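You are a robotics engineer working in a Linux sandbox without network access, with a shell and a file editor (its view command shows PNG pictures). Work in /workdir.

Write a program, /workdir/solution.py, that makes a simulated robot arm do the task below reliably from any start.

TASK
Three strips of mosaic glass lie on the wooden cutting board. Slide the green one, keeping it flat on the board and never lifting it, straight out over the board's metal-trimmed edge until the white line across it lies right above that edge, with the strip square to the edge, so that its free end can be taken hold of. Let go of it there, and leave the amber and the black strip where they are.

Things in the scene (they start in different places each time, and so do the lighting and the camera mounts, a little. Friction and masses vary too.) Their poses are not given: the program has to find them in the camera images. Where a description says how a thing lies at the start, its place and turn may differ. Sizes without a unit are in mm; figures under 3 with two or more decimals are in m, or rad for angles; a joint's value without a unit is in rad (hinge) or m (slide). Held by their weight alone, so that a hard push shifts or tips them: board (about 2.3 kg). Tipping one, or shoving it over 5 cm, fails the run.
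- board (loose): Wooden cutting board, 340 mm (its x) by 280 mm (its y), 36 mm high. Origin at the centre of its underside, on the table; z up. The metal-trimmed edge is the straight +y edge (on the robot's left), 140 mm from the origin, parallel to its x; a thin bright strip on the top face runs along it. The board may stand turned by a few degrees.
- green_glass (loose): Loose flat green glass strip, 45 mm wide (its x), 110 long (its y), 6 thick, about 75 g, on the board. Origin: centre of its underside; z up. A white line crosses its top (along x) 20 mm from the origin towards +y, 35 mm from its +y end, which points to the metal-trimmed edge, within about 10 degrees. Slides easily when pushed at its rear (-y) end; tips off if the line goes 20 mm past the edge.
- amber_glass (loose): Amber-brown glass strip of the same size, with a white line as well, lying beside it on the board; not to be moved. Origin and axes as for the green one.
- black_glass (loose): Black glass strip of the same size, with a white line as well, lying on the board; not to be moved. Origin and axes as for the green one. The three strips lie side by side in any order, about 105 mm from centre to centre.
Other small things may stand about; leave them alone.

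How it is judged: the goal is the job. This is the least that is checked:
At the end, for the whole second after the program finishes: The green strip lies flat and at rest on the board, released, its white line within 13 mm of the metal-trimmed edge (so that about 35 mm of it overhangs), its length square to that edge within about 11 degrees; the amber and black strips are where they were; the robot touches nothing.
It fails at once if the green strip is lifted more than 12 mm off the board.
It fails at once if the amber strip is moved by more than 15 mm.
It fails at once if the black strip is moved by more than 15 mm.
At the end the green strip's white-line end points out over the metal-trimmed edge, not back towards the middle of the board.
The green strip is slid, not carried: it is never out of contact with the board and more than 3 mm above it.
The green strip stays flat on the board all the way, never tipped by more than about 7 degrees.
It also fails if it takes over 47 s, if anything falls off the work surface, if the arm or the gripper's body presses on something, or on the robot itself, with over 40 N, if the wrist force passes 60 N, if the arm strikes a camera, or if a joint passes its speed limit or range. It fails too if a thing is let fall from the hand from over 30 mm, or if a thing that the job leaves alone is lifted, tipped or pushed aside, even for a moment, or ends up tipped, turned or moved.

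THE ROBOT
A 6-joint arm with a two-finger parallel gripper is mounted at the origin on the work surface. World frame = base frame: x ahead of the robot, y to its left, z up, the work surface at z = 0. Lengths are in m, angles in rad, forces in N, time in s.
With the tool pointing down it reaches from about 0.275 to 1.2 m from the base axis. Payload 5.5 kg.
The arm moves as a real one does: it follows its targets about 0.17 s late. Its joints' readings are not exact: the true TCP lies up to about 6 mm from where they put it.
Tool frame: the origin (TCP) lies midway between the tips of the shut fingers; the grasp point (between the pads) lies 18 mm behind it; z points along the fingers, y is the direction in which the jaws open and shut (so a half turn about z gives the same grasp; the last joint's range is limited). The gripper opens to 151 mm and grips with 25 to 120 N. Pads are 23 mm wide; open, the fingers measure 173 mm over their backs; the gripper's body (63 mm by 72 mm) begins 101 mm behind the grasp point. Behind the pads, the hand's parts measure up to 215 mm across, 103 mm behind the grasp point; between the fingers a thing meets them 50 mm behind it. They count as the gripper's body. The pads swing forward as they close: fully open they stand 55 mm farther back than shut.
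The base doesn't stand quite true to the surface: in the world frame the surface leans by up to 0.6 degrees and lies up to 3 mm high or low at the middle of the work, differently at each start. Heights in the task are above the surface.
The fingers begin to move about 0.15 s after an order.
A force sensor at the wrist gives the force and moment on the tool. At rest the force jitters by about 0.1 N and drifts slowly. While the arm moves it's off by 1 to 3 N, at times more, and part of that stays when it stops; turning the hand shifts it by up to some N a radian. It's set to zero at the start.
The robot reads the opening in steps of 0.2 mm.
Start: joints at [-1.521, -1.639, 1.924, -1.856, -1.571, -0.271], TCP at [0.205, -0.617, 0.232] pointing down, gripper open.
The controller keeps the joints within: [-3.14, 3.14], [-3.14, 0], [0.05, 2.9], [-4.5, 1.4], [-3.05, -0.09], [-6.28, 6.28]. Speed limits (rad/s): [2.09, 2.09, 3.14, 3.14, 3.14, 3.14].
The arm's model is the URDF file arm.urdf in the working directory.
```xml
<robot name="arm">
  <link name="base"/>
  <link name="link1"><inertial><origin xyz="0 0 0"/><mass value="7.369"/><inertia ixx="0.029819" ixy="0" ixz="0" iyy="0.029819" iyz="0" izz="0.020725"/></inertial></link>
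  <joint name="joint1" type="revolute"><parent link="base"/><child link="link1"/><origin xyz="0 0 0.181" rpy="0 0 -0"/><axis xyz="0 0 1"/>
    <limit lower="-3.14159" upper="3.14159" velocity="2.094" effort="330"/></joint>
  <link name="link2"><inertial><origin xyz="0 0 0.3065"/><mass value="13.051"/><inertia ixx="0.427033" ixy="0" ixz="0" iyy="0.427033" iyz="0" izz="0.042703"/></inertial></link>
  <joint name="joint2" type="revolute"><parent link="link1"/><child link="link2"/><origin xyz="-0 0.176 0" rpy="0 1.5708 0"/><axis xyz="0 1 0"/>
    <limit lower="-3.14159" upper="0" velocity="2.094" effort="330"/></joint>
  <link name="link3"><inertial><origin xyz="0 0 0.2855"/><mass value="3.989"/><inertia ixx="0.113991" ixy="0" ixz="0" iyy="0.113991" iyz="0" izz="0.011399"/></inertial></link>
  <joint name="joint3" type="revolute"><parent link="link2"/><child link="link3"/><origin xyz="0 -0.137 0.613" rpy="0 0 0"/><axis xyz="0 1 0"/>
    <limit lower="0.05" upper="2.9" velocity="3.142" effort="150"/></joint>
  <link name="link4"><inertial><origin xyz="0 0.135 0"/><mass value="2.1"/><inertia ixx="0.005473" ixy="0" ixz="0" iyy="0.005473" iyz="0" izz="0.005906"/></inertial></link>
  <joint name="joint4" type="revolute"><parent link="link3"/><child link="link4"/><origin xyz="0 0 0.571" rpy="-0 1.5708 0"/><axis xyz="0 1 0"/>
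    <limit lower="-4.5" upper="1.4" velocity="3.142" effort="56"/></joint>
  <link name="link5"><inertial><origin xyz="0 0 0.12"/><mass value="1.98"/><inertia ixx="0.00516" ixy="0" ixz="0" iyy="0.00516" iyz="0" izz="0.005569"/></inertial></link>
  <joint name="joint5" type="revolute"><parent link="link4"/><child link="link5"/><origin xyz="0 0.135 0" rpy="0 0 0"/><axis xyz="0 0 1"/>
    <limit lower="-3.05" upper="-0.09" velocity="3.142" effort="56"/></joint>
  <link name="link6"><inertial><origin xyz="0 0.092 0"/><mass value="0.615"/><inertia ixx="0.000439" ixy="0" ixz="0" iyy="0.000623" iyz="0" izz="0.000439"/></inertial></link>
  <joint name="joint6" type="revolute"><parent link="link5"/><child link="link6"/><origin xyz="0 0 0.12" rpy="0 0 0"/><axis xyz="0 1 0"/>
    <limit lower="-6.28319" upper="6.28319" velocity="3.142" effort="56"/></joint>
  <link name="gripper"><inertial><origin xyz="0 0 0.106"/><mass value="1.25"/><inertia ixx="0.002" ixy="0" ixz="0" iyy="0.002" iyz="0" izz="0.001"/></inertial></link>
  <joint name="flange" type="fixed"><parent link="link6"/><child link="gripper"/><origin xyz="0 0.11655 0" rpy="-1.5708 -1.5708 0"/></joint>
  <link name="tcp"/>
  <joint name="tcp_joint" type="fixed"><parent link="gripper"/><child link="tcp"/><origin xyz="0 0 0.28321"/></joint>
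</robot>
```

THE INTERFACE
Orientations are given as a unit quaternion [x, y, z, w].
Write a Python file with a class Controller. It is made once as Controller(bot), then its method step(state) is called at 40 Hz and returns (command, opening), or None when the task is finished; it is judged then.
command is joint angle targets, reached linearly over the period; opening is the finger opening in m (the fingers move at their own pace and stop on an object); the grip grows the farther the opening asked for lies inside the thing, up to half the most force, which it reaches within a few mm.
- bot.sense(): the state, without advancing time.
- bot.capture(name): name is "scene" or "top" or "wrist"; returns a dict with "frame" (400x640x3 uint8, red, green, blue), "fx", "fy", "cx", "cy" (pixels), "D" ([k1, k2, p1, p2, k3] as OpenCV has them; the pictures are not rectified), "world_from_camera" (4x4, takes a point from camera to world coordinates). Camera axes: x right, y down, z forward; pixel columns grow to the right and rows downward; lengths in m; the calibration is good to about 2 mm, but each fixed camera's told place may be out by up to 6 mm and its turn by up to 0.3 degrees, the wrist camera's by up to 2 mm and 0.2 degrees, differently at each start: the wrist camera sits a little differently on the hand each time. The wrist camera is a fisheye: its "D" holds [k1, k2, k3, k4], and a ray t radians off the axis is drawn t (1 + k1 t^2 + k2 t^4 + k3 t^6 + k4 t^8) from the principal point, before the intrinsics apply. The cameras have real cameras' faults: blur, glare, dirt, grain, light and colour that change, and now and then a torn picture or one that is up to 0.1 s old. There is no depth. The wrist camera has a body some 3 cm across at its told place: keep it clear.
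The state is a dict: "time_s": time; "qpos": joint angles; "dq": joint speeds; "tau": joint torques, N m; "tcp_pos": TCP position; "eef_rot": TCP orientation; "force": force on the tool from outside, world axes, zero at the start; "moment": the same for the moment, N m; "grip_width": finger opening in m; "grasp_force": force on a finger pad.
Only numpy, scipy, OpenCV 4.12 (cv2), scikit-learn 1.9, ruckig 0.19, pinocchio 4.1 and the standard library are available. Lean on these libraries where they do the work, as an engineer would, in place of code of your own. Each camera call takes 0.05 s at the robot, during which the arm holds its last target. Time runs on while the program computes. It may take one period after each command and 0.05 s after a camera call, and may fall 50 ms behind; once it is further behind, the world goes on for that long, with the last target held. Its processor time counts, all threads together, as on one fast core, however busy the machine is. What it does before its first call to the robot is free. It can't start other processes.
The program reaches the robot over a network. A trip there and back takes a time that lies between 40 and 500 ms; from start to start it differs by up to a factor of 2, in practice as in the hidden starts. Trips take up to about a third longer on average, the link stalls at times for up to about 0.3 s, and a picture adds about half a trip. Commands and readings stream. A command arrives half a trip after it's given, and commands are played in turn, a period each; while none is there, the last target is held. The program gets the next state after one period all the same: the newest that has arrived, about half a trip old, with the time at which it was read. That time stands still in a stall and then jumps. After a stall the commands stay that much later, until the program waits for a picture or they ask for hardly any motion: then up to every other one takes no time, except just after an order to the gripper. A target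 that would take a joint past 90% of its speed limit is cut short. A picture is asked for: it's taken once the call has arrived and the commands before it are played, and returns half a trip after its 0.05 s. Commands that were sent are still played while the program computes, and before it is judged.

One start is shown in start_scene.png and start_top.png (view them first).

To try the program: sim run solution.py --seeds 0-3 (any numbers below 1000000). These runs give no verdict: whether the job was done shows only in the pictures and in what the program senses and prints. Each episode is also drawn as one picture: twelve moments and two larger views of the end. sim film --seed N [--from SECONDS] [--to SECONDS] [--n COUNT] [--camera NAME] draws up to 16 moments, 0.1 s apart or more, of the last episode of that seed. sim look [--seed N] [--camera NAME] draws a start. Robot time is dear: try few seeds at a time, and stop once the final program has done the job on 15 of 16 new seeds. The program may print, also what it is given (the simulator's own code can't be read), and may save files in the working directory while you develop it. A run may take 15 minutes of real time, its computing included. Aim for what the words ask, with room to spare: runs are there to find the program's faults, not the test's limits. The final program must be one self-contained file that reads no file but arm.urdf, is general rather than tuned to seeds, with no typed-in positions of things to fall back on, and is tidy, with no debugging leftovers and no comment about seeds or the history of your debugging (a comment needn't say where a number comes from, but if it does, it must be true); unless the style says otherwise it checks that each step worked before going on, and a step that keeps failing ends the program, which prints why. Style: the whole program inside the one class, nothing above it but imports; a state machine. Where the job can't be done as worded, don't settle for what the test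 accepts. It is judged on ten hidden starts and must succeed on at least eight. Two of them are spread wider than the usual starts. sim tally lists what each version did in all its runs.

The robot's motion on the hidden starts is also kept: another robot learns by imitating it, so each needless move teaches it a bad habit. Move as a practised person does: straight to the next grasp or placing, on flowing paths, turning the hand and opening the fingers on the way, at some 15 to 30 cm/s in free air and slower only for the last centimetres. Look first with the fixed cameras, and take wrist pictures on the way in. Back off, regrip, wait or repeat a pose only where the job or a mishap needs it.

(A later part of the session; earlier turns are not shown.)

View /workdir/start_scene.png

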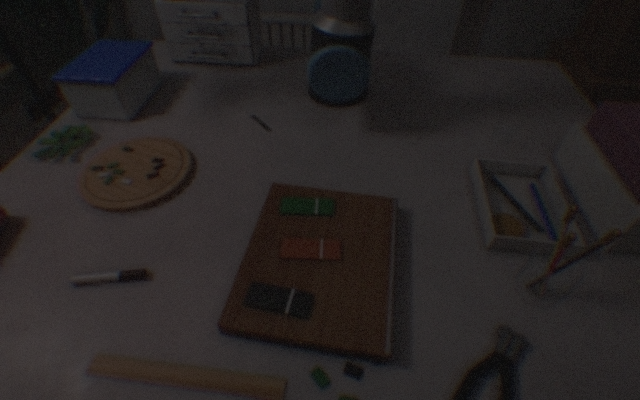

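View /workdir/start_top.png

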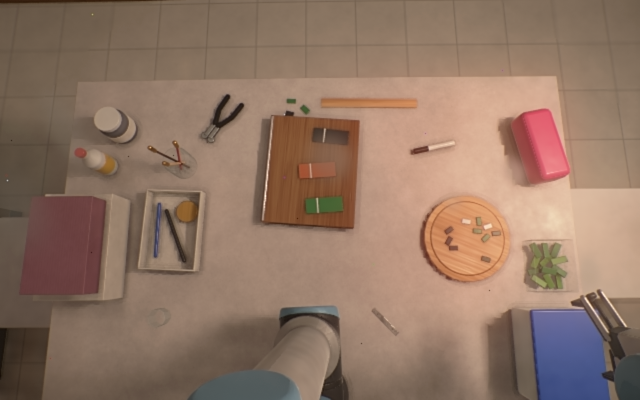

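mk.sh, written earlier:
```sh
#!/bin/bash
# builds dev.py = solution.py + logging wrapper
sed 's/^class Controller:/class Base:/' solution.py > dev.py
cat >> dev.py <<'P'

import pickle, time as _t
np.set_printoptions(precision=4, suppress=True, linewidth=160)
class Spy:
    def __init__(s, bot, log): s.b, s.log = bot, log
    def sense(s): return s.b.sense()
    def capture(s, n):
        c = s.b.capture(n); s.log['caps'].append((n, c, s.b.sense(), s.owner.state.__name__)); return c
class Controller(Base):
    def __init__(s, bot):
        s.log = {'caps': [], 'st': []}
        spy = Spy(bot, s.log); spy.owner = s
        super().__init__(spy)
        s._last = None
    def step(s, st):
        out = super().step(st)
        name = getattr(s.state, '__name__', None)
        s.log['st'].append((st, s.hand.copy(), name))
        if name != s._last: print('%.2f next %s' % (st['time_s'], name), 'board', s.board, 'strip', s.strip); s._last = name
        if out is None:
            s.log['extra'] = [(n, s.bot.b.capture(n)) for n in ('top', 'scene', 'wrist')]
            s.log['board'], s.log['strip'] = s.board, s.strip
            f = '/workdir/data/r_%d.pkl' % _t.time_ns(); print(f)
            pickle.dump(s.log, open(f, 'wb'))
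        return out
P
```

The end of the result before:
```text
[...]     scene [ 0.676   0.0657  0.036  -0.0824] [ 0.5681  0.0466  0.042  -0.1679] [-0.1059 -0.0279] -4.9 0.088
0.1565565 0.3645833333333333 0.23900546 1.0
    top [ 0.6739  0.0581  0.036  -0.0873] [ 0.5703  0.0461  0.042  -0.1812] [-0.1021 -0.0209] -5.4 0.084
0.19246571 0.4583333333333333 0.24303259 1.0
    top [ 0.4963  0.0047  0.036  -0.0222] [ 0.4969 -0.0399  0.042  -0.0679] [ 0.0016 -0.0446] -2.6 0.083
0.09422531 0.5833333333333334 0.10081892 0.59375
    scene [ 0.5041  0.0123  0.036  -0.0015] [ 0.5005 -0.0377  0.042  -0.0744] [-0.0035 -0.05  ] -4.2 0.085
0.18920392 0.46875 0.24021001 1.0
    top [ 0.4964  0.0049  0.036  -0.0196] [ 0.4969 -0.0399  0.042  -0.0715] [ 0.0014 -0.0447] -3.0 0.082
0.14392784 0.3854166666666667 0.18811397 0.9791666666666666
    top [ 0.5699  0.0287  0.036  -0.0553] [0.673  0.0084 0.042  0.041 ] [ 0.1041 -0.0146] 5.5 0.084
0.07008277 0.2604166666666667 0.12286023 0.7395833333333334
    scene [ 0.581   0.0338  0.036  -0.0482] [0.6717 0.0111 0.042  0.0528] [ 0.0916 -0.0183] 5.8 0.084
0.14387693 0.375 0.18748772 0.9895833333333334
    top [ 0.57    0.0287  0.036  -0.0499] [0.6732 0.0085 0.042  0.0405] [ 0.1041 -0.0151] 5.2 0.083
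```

```bash
cd /workdir; ./mk.sh; sim run dev.py --seeds 0-1; ls pics
```

```text
seed 0: ran (14.24 s, 0.09 s of it while the program computed)
  peaks (forces smoothed over 0.04 s; joint_speed as a share of its limit): {'wrist_N': 39.73, 'joint_speed': 0.29}
  printed:
    0.13297725 0.625 0.1903346 1.0
    [ 0.4686  0.0135  0.036  -0.1034] [ 0.4708  0.038   0.042  -0.033 ]
    0.00 next aim board [ 0.4686  0.0135  0.036  -0.1034] strip [ 0.4708  0.038   0.042  -0.033 ]
    (array([ 0.4654,  0.0401,  0.0427, -0.0203]), np.float64(0.75))
    3.40 next aim2 board [ 0.4686  0.0135  0.036  -0.1034] strip [ 0.4708  0.038   0.042  -0.033 ]
    [ 0.4655  0.0387  0.0419 -0.0215] 0.75
    4.11 next touch board [ 0.4686  0.0135  0.036  -0.1034] strip [ 0.4655  0.0387  0.0419 -0.0215]
    6.72 next push board [ 0.4686  0.0135  0.036  -0.1034] strip [ 0.4655  0.0387  0.0419 -0.0215]
    7.10 next push2 board [ 0.4686  0.0135  0.036  -0.1034] strip [ 0.4655  0.0387  0.0419 -0.0215]
    8.04 next gauge board [ 0.4686  0.0135  0.036  -0.1034] strip [ 0.4655  0.0387  0.0419 -0.0215]
    10.72 next verify board [ 0.4686  0.0135  0.036  -0.1034] strip [ 0.4655  0.0387  0.0419 -0.0215]
    11.83 next None board [ 0.4686  0.0135  0.036  -0.1034] strip [ 0.4655  0.0387  0.0419 -0.0215]
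    /workdir/data/r_1799213059588127603.pkl
seed 1: ran (15.01 s, 0.09 s of it while the program computed)
  peaks (forces smoothed over 0.04 s; joint_speed as a share of its limit): {'wrist_N': 31.29, 'joint_speed': 0.31}
  printed:
    0.1615305 0.3541666666666667 0.21580312 1.0
    [ 0.6155 -0.0378  0.036   0.0911] [ 0.5127 -0.0648  0.042   0.0594]
    0.00 next aim board [ 0.6155 -0.0378  0.036   0.0911] strip [ 0.5127 -0.0648  0.042   0.0594]
    (array([ 0.5161, -0.0707,  0.0385,  0.0723]), np.float64(1.0))
    3.25 next aim2 board [ 0.6155 -0.0378  0.036   0.0911] strip [ 0.5127 -0.0648  0.042   0.0594]
    [ 0.5161 -0.071   0.0381  0.0728] 1.0
    3.95 next touch board [ 0.6155 -0.0378  0.036   0.0911] strip [ 0.5161 -0.071   0.0381  0.0728]
    6.42 next push board [ 0.6155 -0.0378  0.036   0.0911] strip [ 0.5161 -0.071   0.0381  0.0728]
    6.79 next push2 board [ 0.6155 -0.0378  0.036   0.0911] strip [ 0.5161 -0.071   0.0381  0.0728]
    7.77 next gauge board [ 0.6155 -0.0378  0.036   0.0911] strip [ 0.5161 -0.071   0.0381  0.0728]
    11.32 next verify board [ 0.6155 -0.0378  0.036   0.0911] strip [ 0.5161 -0.071   0.0381  0.0728]
    12.45 next None board [ 0.6155 -0.0378  0.036   0.0911] strip [ 0.5161 -0.071   0.0381  0.0728]
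    /workdir/data/r_1799213060449333231.pkl
seed 0 drawn, picture: /workdir/pics/film_10_0.png
seed 1 drawn, picture: /workdir/pics/film_10_1.png
2 run
film_10_0.png
film_10_1.png
look_1.png
look_2.png
m.png
m2.png
```

```bash
cd /workdir; cat > lg.py <<'E'
import pickle,glob,numpy as np,cv2,sys
np.set_printoptions(precision=2,suppress=True,linewidth=150)
rows=[]
for f in sorted(glob.glob('data/r_*'))[-2:]:
    d=pickle.load(open(f,'rb'))
    w=[c['frame'][...,::-1] for n,c,s,nm in d['caps'] if n=='wrist']
    rows.append(np.vstack([w[1],w[3],w[4]]))
    for i,(st,h,nm) in enumerate(d['st']):
        if (nm in('touch','push','push2') and i%2==0) or i%10==0: print('%.3f'%st['time_s'],nm,h[:3]*1e3,st['tcp_pos']*1e3,st['force'],round(st['grip_width']*1e3,1),round(st['grasp_force'],1))
cv2.imwrite('pics/m.png',np.hstack(rows))
E
python3 lg.py
```

View /workdir/pics/m.png

View /workdir/pics/film_10_0.png

```text
0.000 aim [ 204.95 -616.84  232.  ] [ 204.95 -616.85  232.  ] [0. 0. 0.] 150.8 0.0
0.475 aim [ 209.33 -607.21  231.99] [ 204.98 -616.83  232.02] [ 0.01 -0.31  0.06] 149.5 0.0
0.717 aim [ 227.13 -568.05  231.71] [ 207.79 -610.6   231.95] [-1.02 -0.91 -0.36] 117.3 0.0
0.975 aim [ 254.73 -507.34  230.46] [ 222.86 -577.82  231.85] [-2.47 -1.09 -0.49] 69.9 0.0
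1.225 aim [ 283.   -445.15  227.95] [ 248.74 -521.62  231.04] [-2.55 -0.24 -0.19] 29.9 0.0
1.483 aim [ 311.25 -383.01  223.91] [ 277.9  -457.75  228.73] [-3.98 -0.59  0.32] 18.0 0.0
1.725 aim [ 339.44 -320.99  217.92] [ 305.29 -397.72  225.12] [-5.14 -1.24 -0.39] 18.0 0.0
1.983 aim [ 367.54 -259.18  209.31] [ 334.5  -333.64  219.3 ] [-6.42 -3.76 -0.01] 18.0 0.0
2.233 aim [ 395.43 -197.82  196.96] [ 362.66 -271.86  211.18] [-7.   -4.56  0.33] 18.0 0.0
2.475 aim [ 422.84 -137.51  178.71] [ 389.67 -212.53  200.01] [-7.28 -6.34 -0.06] 18.0 0.0
2.725 aim [448.79 -80.44 149.4 ] [ 417.2  -152.1   183.19] [-5.62 -7.66 -0.86] 18.0 0.0
2.975 aim [465.74 -43.15 105.35] [443.58 -94.4  156.7 ] [-4.78 -9.21  0.6 ] 18.0 0.0
3.233 aim [468.3  -37.5   77.99] [463.07 -50.63 114.38] [-3.41 -9.59 -0.7 ] 18.0 0.0
3.675 aim2 [468.32 -37.48  76.  ] [468.14 -37.54  76.82] [ -4.25 -10.37  -0.34] 18.0 0.0
3.933 aim2 [468.32 -37.48  76.  ] [468.3  -37.48  76.03] [ -4.19 -10.42  -0.23] 18.0 0.0
4.325 touch [468.31 -37.47  75.94] [468.32 -37.48  76.01] [ -4.16 -10.4   -0.18] 18.0 0.0
4.367 touch [468.25 -37.47  75.55] [468.31 -37.48  76.  ] [ -4.13 -10.34  -0.12] 18.0 0.0
4.425 touch [468.11 -37.44  74.48] [468.31 -37.47  76.  ] [ -4.13 -10.37  -0.09] 18.0 0.0
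4.467 touch [467.82 -37.39  72.4 ] [468.3  -37.47  75.98] [ -4.18 -10.37  -0.16] 18.0 0.0
4.517 touch [467.39 -37.32  69.26] [468.32 -37.48  75.96] [ -4.16 -10.4   -0.01] 18.0 0.0
4.567 touch [466.85 -37.23  65.36] [468.31 -37.5   75.76] [ -4.   -10.38   0.15] 18.0 0.0
4.617 touch [466.25 -37.13  61.04] [468.28 -37.52  75.23] [ -4.28 -10.49   0.41] 18.0 0.0
4.667 touch [465.64 -37.03  56.63] [468.17 -37.53  74.11] [ -4.15 -10.6    0.26] 18.0 0.0
4.725 touch [465.07 -36.94  52.47] [467.91 -37.48  71.83] [ -3.97 -10.33   0.62] 18.0 0.0
4.758 touch [464.58 -36.86  48.91] [467.68 -37.44  70.01] [ -3.96 -10.74   0.34] 18.0 0.0
4.817 touch [464.21 -36.8   46.27] [467.15 -37.35  66.23] [ -3.89 -10.53   0.16] 18.0 0.0
4.875 touch [464.   -36.76  44.74] [466.52 -37.24  61.83] [ -4.04 -10.64   0.02] 18.0 0.0
4.917 touch [463.91 -36.75  44.05] [466.02 -37.13  58.53] [ -3.69 -10.33   0.08] 18.0 0.0
4.967 touch [463.88 -36.74  43.86] [465.44 -37.01  54.73] [ -4.03 -10.49  -0.1 ] 18.0 0.0
5.017 touch [463.88 -36.74  43.71] [464.91 -36.91  51.37] [ -3.93 -10.56  -0.6 ] 18.0 0.0
5.067 touch [463.88 -36.74  43.41] [464.47 -36.81  48.69] [ -3.91 -10.69  -0.93] 18.0 0.0
5.117 touch [463.88 -36.74  43.11] [464.18 -36.76  46.82] [ -4.47 -10.43  -0.63] 18.0 0.0
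5.175 touch [463.88 -36.74  42.81] [463.97 -36.72  45.38] [ -4.41 -10.9   -0.26] 18.0 0.0
5.225 touch [463.88 -36.74  42.51] [463.91 -36.71  44.62] [ -3.97 -10.67   0.14] 18.0 0.0
5.267 touch [463.88 -36.74  42.21] [463.89 -36.72  44.18] [ -3.92 -10.74   0.08] 18.0 0.0
5.317 touch [463.88 -36.74  41.91] [463.88 -36.73  43.73] [ -3.91 -10.44  -0.29] 18.0 0.0
5.367 touch [463.88 -36.74  41.61] [463.89 -36.74  43.36] [ -4.01 -10.34   0.06] 18.0 0.0
5.417 touch [463.88 -36.74  41.31] [463.87 -36.74  43.  ] [ -4.08 -10.29  -0.12] 18.0 0.0
5.467 touch [463.88 -36.74  41.01] [463.89 -36.75  42.69] [ -4.11 -10.42   0.1 ] 18.0 0.0
5.517 touch [463.88 -36.74  40.71] [463.87 -36.73  42.37] [ -4.09 -10.65   0.11] 18.0 0.0
5.567 touch [463.88 -36.74  40.41] [463.88 -36.73  42.06] [ -4.05 -10.59   0.06] 18.0 0.0
5.617 touch [463.88 -36.74  40.11] [463.89 -36.75  41.76] [ -4.17 -10.33   0.16] 18.0 0.0
5.667 touch [463.88 -36.74  39.81] [463.89 -36.74  41.46] [ -3.85 -10.46   0.15] 18.0 0.0
5.717 touch [463.88 -36.74  39.51] [463.88 -36.75  41.16] [ -3.82 -10.63  -0.09] 18.0 0.0
5.758 touch [463.88 -36.74  39.21] [463.88 -36.74  40.91] [ -3.88 -10.53  -0.01] 18.0 0.0
5.817 touch [463.88 -36.74  38.91] [463.87 -36.74  40.55] [ -3.97 -10.32   0.01] 18.0 0.0
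5.867 touch [463.88 -36.74  38.61] [463.87 -36.74  40.25] [ -3.84 -10.38   0.06] 18.0 0.0
5.925 touch [463.88 -36.74  38.31] [463.89 -36.75  39.91] [ -3.8  -10.45   0.16] 18.0 0.0
5.975 touch [463.88 -36.74  38.01] [463.87 -36.74  39.6 ] [ -3.85 -10.54   0.14] 18.0 0.0
6.017 touch [463.88 -36.74  37.71] [463.88 -36.74  39.36] [ -3.98 -10.23  -0.  ] 18.0 0.0
6.067 touch [463.88 -36.74  37.41] [463.88 -36.74  39.07] [ -3.94 -10.18   0.05] 18.0 0.0
6.125 touch [463.88 -36.74  37.11] [463.88 -36.73  38.74] [ -3.98 -10.19  -0.18] 18.0 0.0
6.167 touch [463.88 -36.74  36.81] [463.89 -36.75  38.51] [ -4.05 -10.22   0.01] 18.0 0.0
6.225 touch [463.88 -36.74  36.51] [463.88 -36.75  38.15] [ -3.96 -10.59  -0.17] 18.0 0.0
6.275 touch [463.88 -36.74  36.21] [463.87 -36.73  37.85] [ -3.98 -10.35  -0.14] 18.0 0.0
6.317 touch [463.88 -36.74  35.91] [463.88 -36.75  37.61] [ -4.   -10.36  -0.01] 18.0 0.0
6.367 touch [463.88 -36.74  35.61] [463.87 -36.74  37.3 ] [ -3.87 -10.33  -0.07] 18.0 0.0
6.417 touch [463.88 -36.74  35.31] [463.88 -36.74  37.  ] [ -4.05 -10.31  -0.08] 18.0 0.0
6.467 touch [463.88 -36.74  35.01] [463.88 -36.74  36.71] [ -4.1  -10.35   0.12] 18.0 0.0
6.525 touch [463.88 -36.74  34.71] [463.88 -36.75  36.36] [ -4.08 -10.5    0.01] 18.0 0.0
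6.567 touch [463.88 -36.74  34.41] [463.88 -36.75  36.11] [ -4.17 -10.5   -0.03] 18.0 0.0
6.617 touch [463.88 -36.74  34.11] [463.88 -36.74  35.81] [ -4.05 -10.19   0.1 ] 18.0 0.0
6.658 touch [463.88 -36.74  33.81] [463.87 -36.75  35.55] [ -3.85 -10.18   0.13] 18.0 0.0
6.725 push [463.88 -36.74  33.66] [463.94 -36.77  35.23] [-7.13 -8.24 10.26] 18.0 5.0
6.775 push [463.88 -36.74  33.66] [464.09 -36.81  35.18] [-12.44  -5.81  20.82] 18.0 10.4
6.808 push [463.88 -36.74  33.66] [464.15 -36.83  35.12] [-15.42  -4.33  27.36] 18.0 13.7
6.867 push [463.88 -36.74  33.66] [464.36 -36.93  35.07] [-14.79  -4.55  30.05] 18.0 14.9
6.917 push [463.88 -36.74  33.66] [464.6  -37.04  35.05] [-16.19  -4.03  33.98] 18.0 16.9
6.967 push [463.88 -36.74  33.66] [464.74 -37.11  35.04] [-16.53  -3.96  35.45] 18.0 17.7
7.017 push [463.88 -36.74  33.66] [464.82 -37.13  35.02] [-16.7   -3.84  36.18] 18.0 18.1
7.067 push [463.88 -36.74  33.66] [464.88 -37.18  35.02] [-16.85  -3.81  36.7 ] 18.0 18.3
7.108 push2 [463.88 -36.74  33.72] [464.89 -37.17  35.01] [-16.96  -3.7   36.83] 18.0 18.4
7.167 push2 [463.88 -36.74  34.08] [464.92 -37.19  35.01] [-16.92  -3.69  37.13] 18.0 18.5
7.208 push2 [463.88 -36.74  34.57] [464.92 -37.19  35.01] [-17.02  -3.71  37.13] 18.0 18.5
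7.267 push2 [463.88 -36.74  35.07] [464.94 -37.2   35.02] [-16.97  -3.7   36.97] 18.0 18.5
7.317 push2 [463.88 -36.74  35.57] [464.93 -37.19  35.04] [-16.01  -4.23  34.72] 18.0 17.4
7.367 push2 [463.88 -36.74  36.07] [464.87 -37.18  35.08] [-13.11  -5.82  27.49] 18.0 13.8
7.417 push2 [463.88 -36.74  36.57] [464.74 -37.14  35.14] [-8.99 -8.21 17.1 ] 18.0 8.6
7.458 push2 [463.88 -36.74  37.06] [464.6  -37.09  35.21] [ -5.02 -10.15   7.79] 18.0 3.9
7.525 push2 [463.88 -36.74  37.56] [464.33 -36.98  35.37] [ -3.5  -10.31   0.22] 18.0 0.2
7.558 push2 [463.88 -36.74  38.03] [464.11 -36.85  35.46] [ -3.92 -10.06  -0.28] 18.0 0.0
7.625 push2 [463.88 -36.74  38.22] [463.9  -36.75  35.88] [ -3.91 -10.12  -0.44] 18.0 0.0
7.658 push2 [463.88 -36.74  38.23] [463.88 -36.74  36.19] [ -3.83 -10.21  -0.22] 18.0 0.0
7.717 push2 [463.88 -36.74  38.23] [463.88 -36.76  36.75] [ -3.74 -10.09  -0.27] 18.0 0.0
7.767 push2 [463.88 -36.74  38.23] [463.89 -36.75  37.21] [ -3.79 -10.11  -0.17] 18.0 0.0
7.825 push2 [463.88 -36.74  38.23] [463.9  -36.75  37.65] [ -3.8  -10.2   -0.16] 18.0 0.0
7.875 push2 [463.88 -36.74  38.23] [463.93 -36.77  37.92] [ -3.69 -10.12   0.02] 18.0 0.0
7.917 push2 [463.88 -36.74  38.23] [463.94 -36.77  38.04] [ -3.76 -10.    -0.02] 18.0 0.0
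7.975 push2 [463.88 -36.74  38.23] [463.9  -36.75  38.13] [ -3.85 -10.34  -0.14] 18.0 0.0
8.017 push2 [463.88 -36.74  38.23] [463.88 -36.74  38.15] [ -3.8  -10.37  -0.04] 18.0 0.0
8.308 gauge [463.88 -36.55  38.23] [463.88 -36.75  38.23] [ -3.8  -10.28  -0.01] 18.0 0.0
8.542 gauge [464.04 -29.46  38.23] [463.89 -36.41  38.22] [ -3.7  -10.4   -0.12] 18.0 0.0
8.792 gauge [464.35 -14.82  38.23] [464.04 -30.33  38.24] [ -3.69 -10.74  -0.14] 18.0 0.0
9.050 gauge [464.67   0.15  38.23] [464.37 -16.29  38.24] [ -4.5  -11.06   0.09] 18.0 0.1
9.300 gauge [464.99  15.12  38.23] [464.69  -1.4   38.25] [ -3.98 -10.85  -0.14] 18.0 0.1
9.542 gauge [465.31  30.08  38.23] [465.    12.66  38.25] [ -3.9  -10.8   -0.32] 18.0 0.1
9.800 gauge [465.64  45.05  38.23] [465.28  25.91  38.25] [ -3.92 -10.7    0.39] 18.0 0.1
10.050 gauge [465.93  58.6   38.23] [465.6   40.51  38.25] [ -4.13 -10.     0.05] 18.0 0.1
10.300 gauge [466.01  62.48  38.23] [465.87  54.71  38.24] [ -3.83 -10.61   0.31] 18.0 0.1
10.550 gauge [466.01  62.49  38.23] [466.    61.6   38.24] [ -4.03 -10.37   0.18] 18.0 0.1
10.983 verify [466.    62.01  38.25] [466.03  62.47  38.25] [ -3.93 -10.61   0.28] 18.0 0.1
11.225 verify [465.78  51.94  50.67] [465.97  61.75  38.31] [ -4.03 -10.03  -0.22] 18.0 0.0
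11.483 verify [465.69  47.74  83.75] [465.62  53.54  49.03] [ -4.08 -10.54  -1.56] 18.0 0.0
11.733 verify [465.69  47.49  98.03] [465.96  48.28  78.97] [ -3.45 -11.18   0.53] 18.0 0.0
0.000 aim [ 204.96 -616.85  232.01] [ 204.96 -616.86  232.01] [0. 0. 0.] 150.8 0.0
0.492 aim [ 210.58 -608.28  231.99] [ 205.03 -616.79  232.01] [-0.06 -0.1   0.09] 150.8 0.0
0.733 aim [ 233.44 -573.38  231.67] [ 209.29 -610.26  231.97] [-0.73 -0.31 -0.84] 120.2 0.0
0.992 aim [ 268.95 -519.16  230.17] [ 229.81 -579.28  231.74] [ 0.37 -0.23  0.06] 72.5 0.0
1.242 aim [ 305.34 -463.6   227.16] [ 262.53 -529.81  230.62] [ 0.96  1.41 -0.35] 32.5 0.0
1.467 aim [ 341.67 -408.12  222.24] [ 294.96 -480.5   228.28] [ 2.02  3.37 -0.73] 18.0 0.0
1.742 aim [ 377.91 -352.8   214.8 ] [ 334.1  -420.78  223.48] [ 0.51  4.18 -0.56] 18.0 0.0
1.992 aim [ 413.92 -297.81  203.83] [ 370.03 -366.05  216.68] [0.62 5.44 0.13] 18.0 0.0
2.242 aim [ 449.44 -243.59  187.48] [ 406.08 -311.08  206.54] [ 1.32  7.02 -0.39] 18.0 0.0
2.492 aim [ 483.53 -191.53  161.6 ] [ 441.71 -256.75  191.45] [-0.66  7.4   0.13] 18.0 0.0
2.742 aim [ 510.27 -150.71  118.92] [ 476.2  -204.29  168.02] [-2.47  6.62  2.03] 18.0 0.0
2.992 aim [ 517.02 -140.4    82.57] [ 504.87 -160.37  129.4 ] [-3.2   7.54 -0.05] 18.0 0.0
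3.250 aim2 [ 517.17 -140.18   76.  ] [ 515.86 -142.32   89.49] [-2.81  7.5  -1.33] 18.0 0.0
3.700 aim2 [ 517.17 -140.18   76.  ] [ 517.13 -140.19   76.08] [-3.42  6.88 -0.24] 18.0 0.0
3.950 touch [ 517.17 -140.18   75.99] [ 517.17 -140.19   76.01] [-3.41  6.97 -0.23] 18.0 0.0
4.225 touch [ 517.19 -140.21   75.81] [ 517.16 -140.18   76.  ] [-3.45  7.08 -0.27] 18.0 0.0
4.267 touch [ 517.28 -140.33   75.11] [ 517.17 -140.19   76.  ] [-3.49  7.04 -0.21] 18.0 0.0
4.317 touch [ 517.47 -140.6    73.55] [ 517.17 -140.18   76.  ] [-3.47  7.05 -0.19] 18.0 0.0
4.367 touch [ 517.8  -141.05   70.86] [ 517.17 -140.19   76.  ] [-3.47  7.01 -0.16] 18.0 0.0
4.417 touch [ 518.25 -141.68   67.16] [ 517.19 -140.21   75.95] [-3.48  6.96 -0.03] 18.0 0.0
4.467 touch [ 518.79 -142.42   62.77] [ 517.24 -140.27   75.71] [-3.61  6.98  0.03] 18.0 0.0
4.517 touch [ 519.36 -143.23   58.05] [ 517.34 -140.43   75.06] [-3.46  6.87  0.44] 18.0 0.0
4.567 touch [ 519.94 -144.03   53.32] [ 517.57 -140.66   73.83] [-3.37  6.96  0.64] 18.0 0.0
4.617 touch [ 520.48 -144.78   48.93] [ 517.88 -141.05   71.76] [-3.7   6.77  0.93] 18.0 0.0
4.667 touch [ 520.93 -145.4    45.23] [ 518.24 -141.53   68.8 ] [-3.51  6.72  0.28] 18.0 0.0
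4.725 touch [ 521.26 -145.86   42.55] [ 518.75 -142.25   64.6 ] [-3.55  6.75  0.63] 18.0 0.0
4.767 touch [ 521.45 -146.13   40.99] [ 519.16 -142.81   61.2 ] [-3.53  6.68  0.51] 18.0 0.0
4.817 touch [ 521.54 -146.24   40.29] [ 519.63 -143.5    56.95] [-3.62  6.7  -0.06] 18.0 0.0
4.867 touch [ 521.56 -146.28   40.1 ] [ 520.08 -144.17   52.77] [-3.45  6.76 -0.15] 18.0 0.0
4.917 touch [ 521.56 -146.28   39.94] [ 520.44 -144.74   49.05] [-3.92  6.69 -0.73] 18.0 0.0
4.967 touch [ 521.56 -146.28   39.64] [ 520.74 -145.21   46.05] [-3.67  6.03 -0.4 ] 18.0 0.0
5.017 touch [ 521.56 -146.28   39.34] [ 520.99 -145.57   43.84] [-3.58  6.42 -0.02] 18.0 0.0
5.075 touch [ 521.56 -146.28   39.04] [ 521.18 -145.85   42.08] [-3.88  6.76 -0.35] 18.0 0.0
5.117 touch [ 521.56 -146.28   38.74] [ 521.28 -145.99   41.3 ] [-3.58  6.83  0.06] 18.0 0.0
5.167 touch [ 521.56 -146.28   38.44] [ 521.39 -146.09   40.64] [-3.66  6.91  0.37] 18.0 0.0
5.208 touch [ 521.56 -146.28   38.14] [ 521.46 -146.17   40.24] [-3.5   6.93  0.24] 18.0 0.0
5.267 touch [ 521.56 -146.28   37.84] [ 521.5  -146.21   39.76] [-3.61  7.11  0.12] 18.0 0.0
5.317 touch [ 521.56 -146.28   37.54] [ 521.53 -146.24   39.41] [-3.73  6.97  0.44] 18.0 0.0
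5.367 touch [ 521.56 -146.28   37.24] [ 521.54 -146.27   39.09] [-3.69  6.88  0.38] 18.0 0.0
5.417 touch [ 521.56 -146.28   36.94] [ 521.56 -146.27   38.77] [-3.63  6.72  0.22] 18.0 0.0
5.467 touch [ 521.56 -146.28   36.64] [ 521.55 -146.27   38.46] [-3.81  6.71  0.35] 18.0 0.0
5.525 touch [ 521.56 -146.28   36.34] [ 521.57 -146.29   38.11] [-3.61  6.71  0.38] 18.0 0.0
5.567 touch [ 521.56 -146.28   36.04] [ 521.56 -146.28   37.85] [-3.44  6.86  0.39] 18.0 0.0
5.617 touch [ 521.56 -146.28   35.74] [ 521.57 -146.28   37.56] [-3.94  6.83  0.2 ] 18.0 0.0
5.667 touch [ 521.56 -146.28   35.44] [ 521.56 -146.29   37.25] [-3.93  6.63  0.19] 18.0 0.0
5.725 touch [ 521.56 -146.28   35.14] [ 521.55 -146.26   36.88] [-3.9   6.74  0.2 ] 18.0 0.0
5.758 touch [ 521.56 -146.28   34.84] [ 521.57 -146.27   36.7 ] [-3.87  6.73  0.23] 18.0 0.0
5.817 touch [ 521.56 -146.28   34.54] [ 521.56 -146.27   36.34] [-3.86  6.59  0.11] 18.0 0.0
5.867 touch [ 521.56 -146.28   34.24] [ 521.57 -146.29   36.05] [-3.73  6.6   0.2 ] 18.0 0.0
5.917 touch [ 521.56 -146.28   33.94] [ 521.57 -146.29   35.76] [-3.99  6.77  0.12] 18.0 0.0
5.967 touch [ 521.56 -146.28   33.64] [ 521.56 -146.27   35.45] [-4.17  6.77  0.15] 18.0 0.0
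6.017 touch [ 521.56 -146.28   33.34] [ 521.57 -146.28   35.15] [-3.98  6.84  0.08] 18.0 0.0
6.075 touch [ 521.56 -146.28   33.04] [ 521.55 -146.28   34.79] [-3.74  6.63  0.4 ] 18.0 0.0
6.117 touch [ 521.56 -146.28   32.74] [ 521.56 -146.28   34.54] [-3.81  6.82  0.09] 18.0 0.0
6.175 touch [ 521.56 -146.28   32.44] [ 521.56 -146.28   34.19] [-4.02  6.71  0.13] 18.0 0.0
6.208 touch [ 521.56 -146.28   32.14] [ 521.56 -146.28   34.  ] [-4.02  6.79  0.19] 18.0 0.0
6.275 touch [ 521.56 -146.28   31.84] [ 521.55 -146.27   33.59] [-4.04  6.78  0.15] 18.0 0.0
6.317 touch [ 521.56 -146.28   31.54] [ 521.56 -146.28   33.35] [-4.15  6.84 -0.08] 18.0 0.0
6.367 touch [ 521.56 -146.28   31.24] [ 521.57 -146.28   33.06] [-4.1   6.73 -0.12] 18.0 0.0
6.417 push [ 521.56 -146.28   31.09] [ 521.57 -146.29   32.76] [-5.44  7.76  5.84] 18.0 3.1
6.467 push [ 521.56 -146.28   31.09] [ 521.68 -146.34   32.67] [-9.58 10.95 16.  ] 18.0 8.0
6.525 push [ 521.56 -146.28   31.09] [ 521.9  -146.51   32.61] [-9.59 10.29 19.78] 18.0 9.8
6.558 push [ 521.56 -146.28   31.09] [ 522.03 -146.62   32.58] [-10.14  10.82  22.64] 18.0 11.3
6.617 push [ 521.56 -146.28   31.09] [ 522.26 -146.79   32.54] [-10.89  10.99  26.34] 18.0 13.1
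6.667 push [ 521.56 -146.28   31.09] [ 522.41 -146.9    32.52] [-11.24  11.09  28.33] 18.0 14.0
6.708 push [ 521.56 -146.28   31.09] [ 522.48 -146.97   32.51] [-11.56  11.11  29.07] 18.0 14.4
6.775 push [ 521.56 -146.28   31.09] [ 522.56 -147.03   32.5 ] [-11.58  11.22  29.59] 18.0 14.7
6.808 push2 [ 521.56 -146.28   31.15] [ 522.57 -147.04   32.5 ] [-11.53  11.32  29.71] 18.0 14.8
6.858 push2 [ 521.56 -146.28   31.49] [ 522.59 -147.05   32.5 ] [-11.58  11.41  29.93] 18.0 14.9
6.917 push2 [ 521.56 -146.28   31.97] [ 522.6  -147.06   32.5 ] [-11.71  11.36  29.99] 18.0 14.9
6.967 push2 [ 521.56 -146.28   32.46] [ 522.6  -147.06   32.5 ] [-11.58  11.32  30.12] 18.0 14.9
7.017 push2 [ 521.56 -146.28   32.94] [ 522.6  -147.06   32.5 ] [-11.23  11.09  29.15] 18.0 14.5
7.067 push2 [ 521.56 -146.28   33.43] [ 522.58 -147.05   32.55] [-9.57  9.69 24.34] 18.0 12.1
7.108 push2 [ 521.56 -146.28   33.91] [ 522.52 -147.02   32.6 ] [-7.02  7.86 17.38] 18.0 8.6
7.158 push2 [ 521.56 -146.28   34.4 ] [ 522.42 -146.99   32.69] [-3.43  5.02  7.45] 18.0 3.7
7.217 push2 [ 521.56 -146.28   34.88] [ 522.2  -146.8    32.77] [-2.46  5.8   1.74] 18.0 0.9
7.267 push2 [ 521.56 -146.28   35.37] [ 521.89 -146.53   32.88] [-3.74  6.49 -0.  ] 18.0 0.0
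7.317 push2 [ 521.56 -146.28   35.71] [ 521.64 -146.35   33.08] [-3.96  6.61  0.09] 18.0 0.0
7.367 push2 [ 521.56 -146.28   35.76] [ 521.57 -146.29   33.48] [-3.93  6.53  0.27] 18.0 0.0
7.417 push2 [ 521.56 -146.28   35.76] [ 521.58 -146.29   33.94] [-3.9   6.55  0.04] 18.0 0.0
7.458 push2 [ 521.56 -146.28   35.76] [ 521.55 -146.27   34.31] [-3.86  6.63  0.17] 18.0 0.0
7.517 push2 [ 521.56 -146.28   35.76] [ 521.56 -146.28   34.85] [-4.03  6.72  0.26] 18.0 0.0
7.567 push2 [ 521.56 -146.28   35.76] [ 521.58 -146.29   35.21] [-4.01  6.68  0.09] 18.0 0.0
7.617 push2 [ 521.56 -146.28   35.76] [ 521.61 -146.31   35.46] [-3.91  6.81 -0.04] 18.0 0.0
7.667 push2 [ 521.56 -146.28   35.76] [ 521.58 -146.29   35.59] [-3.67  6.56  0.02] 18.0 0.0
7.717 push2 [ 521.56 -146.28   35.76] [ 521.58 -146.29   35.67] [-3.62  6.72  0.15] 18.0 0.0
8.142 gauge [ 521.48 -145.23   35.76] [ 521.56 -146.28   35.75] [-3.54  6.67  0.16] 18.0 0.0
8.383 gauge [ 520.73 -134.94   35.76] [ 521.49 -145.3    35.76] [-3.71  6.34  0.35] 18.0 0.0
8.625 gauge [ 519.65 -120.08   35.76] [ 520.93 -137.41   35.77] [-3.53  6.86  0.16] 18.0 0.0
8.883 gauge [ 518.56 -105.2    35.76] [ 519.89 -123.04   35.77] [-3.78  6.11  0.04] 18.0 0.1
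9.133 gauge [517.48 -90.33  35.76] [ 518.83 -108.22   35.79] [-3.8   6.38  0.49] 18.0 0.1
9.383 gauge [516.39 -75.45  35.76] [517.75 -93.35  35.78] [-4.19  6.32 -0.01] 18.0 0.1
9.633 gauge [515.31 -60.58  35.76] [516.66 -78.48  35.78] [-4.03  6.25  0.24] 18.0 0.1
9.883 gauge [514.22 -45.71  35.76] [515.59 -63.59  35.78] [-3.68  6.33  0.15] 18.0 0.1
10.133 gauge [513.14 -30.83  35.76] [514.49 -48.73  35.78] [-3.21  6.26  0.42] 18.0 0.1
10.383 gauge [512.05 -15.96  35.76] [513.42 -33.85  35.8 ] [-3.51  6.4   0.35] 18.0 0.1
10.625 gauge [511.07  -2.52  35.76] [512.36 -19.47  35.78] [-3.02  6.09 -0.52] 18.0 0.1
10.883 gauge [510.79   1.31  35.76] [511.29  -5.24  35.77] [-3.49  6.61  0.  ] 18.0 0.1
11.133 gauge [510.79   1.32  35.76] [510.87   0.65  35.8 ] [-3.63  6.68 -0.08] 18.0 0.1
11.592 verify [510.83   0.84  35.78] [510.81   1.28  35.77] [-3.61  6.18  0.09] 18.0 0.1
11.850 verify [511.56  -9.2   48.2 ] [510.8    0.7   35.82] [-3.78  6.59  0.12] 18.0 0.0
12.100 verify [511.87 -13.39  81.28] [511.19  -7.04  45.03] [-3.04  6.97 -1.69] 18.0 0.0
12.358 verify [511.88 -13.64  95.56] [512.04 -12.8   75.55] [-3.58  6.46  0.3 ] 18.0 0.0
```

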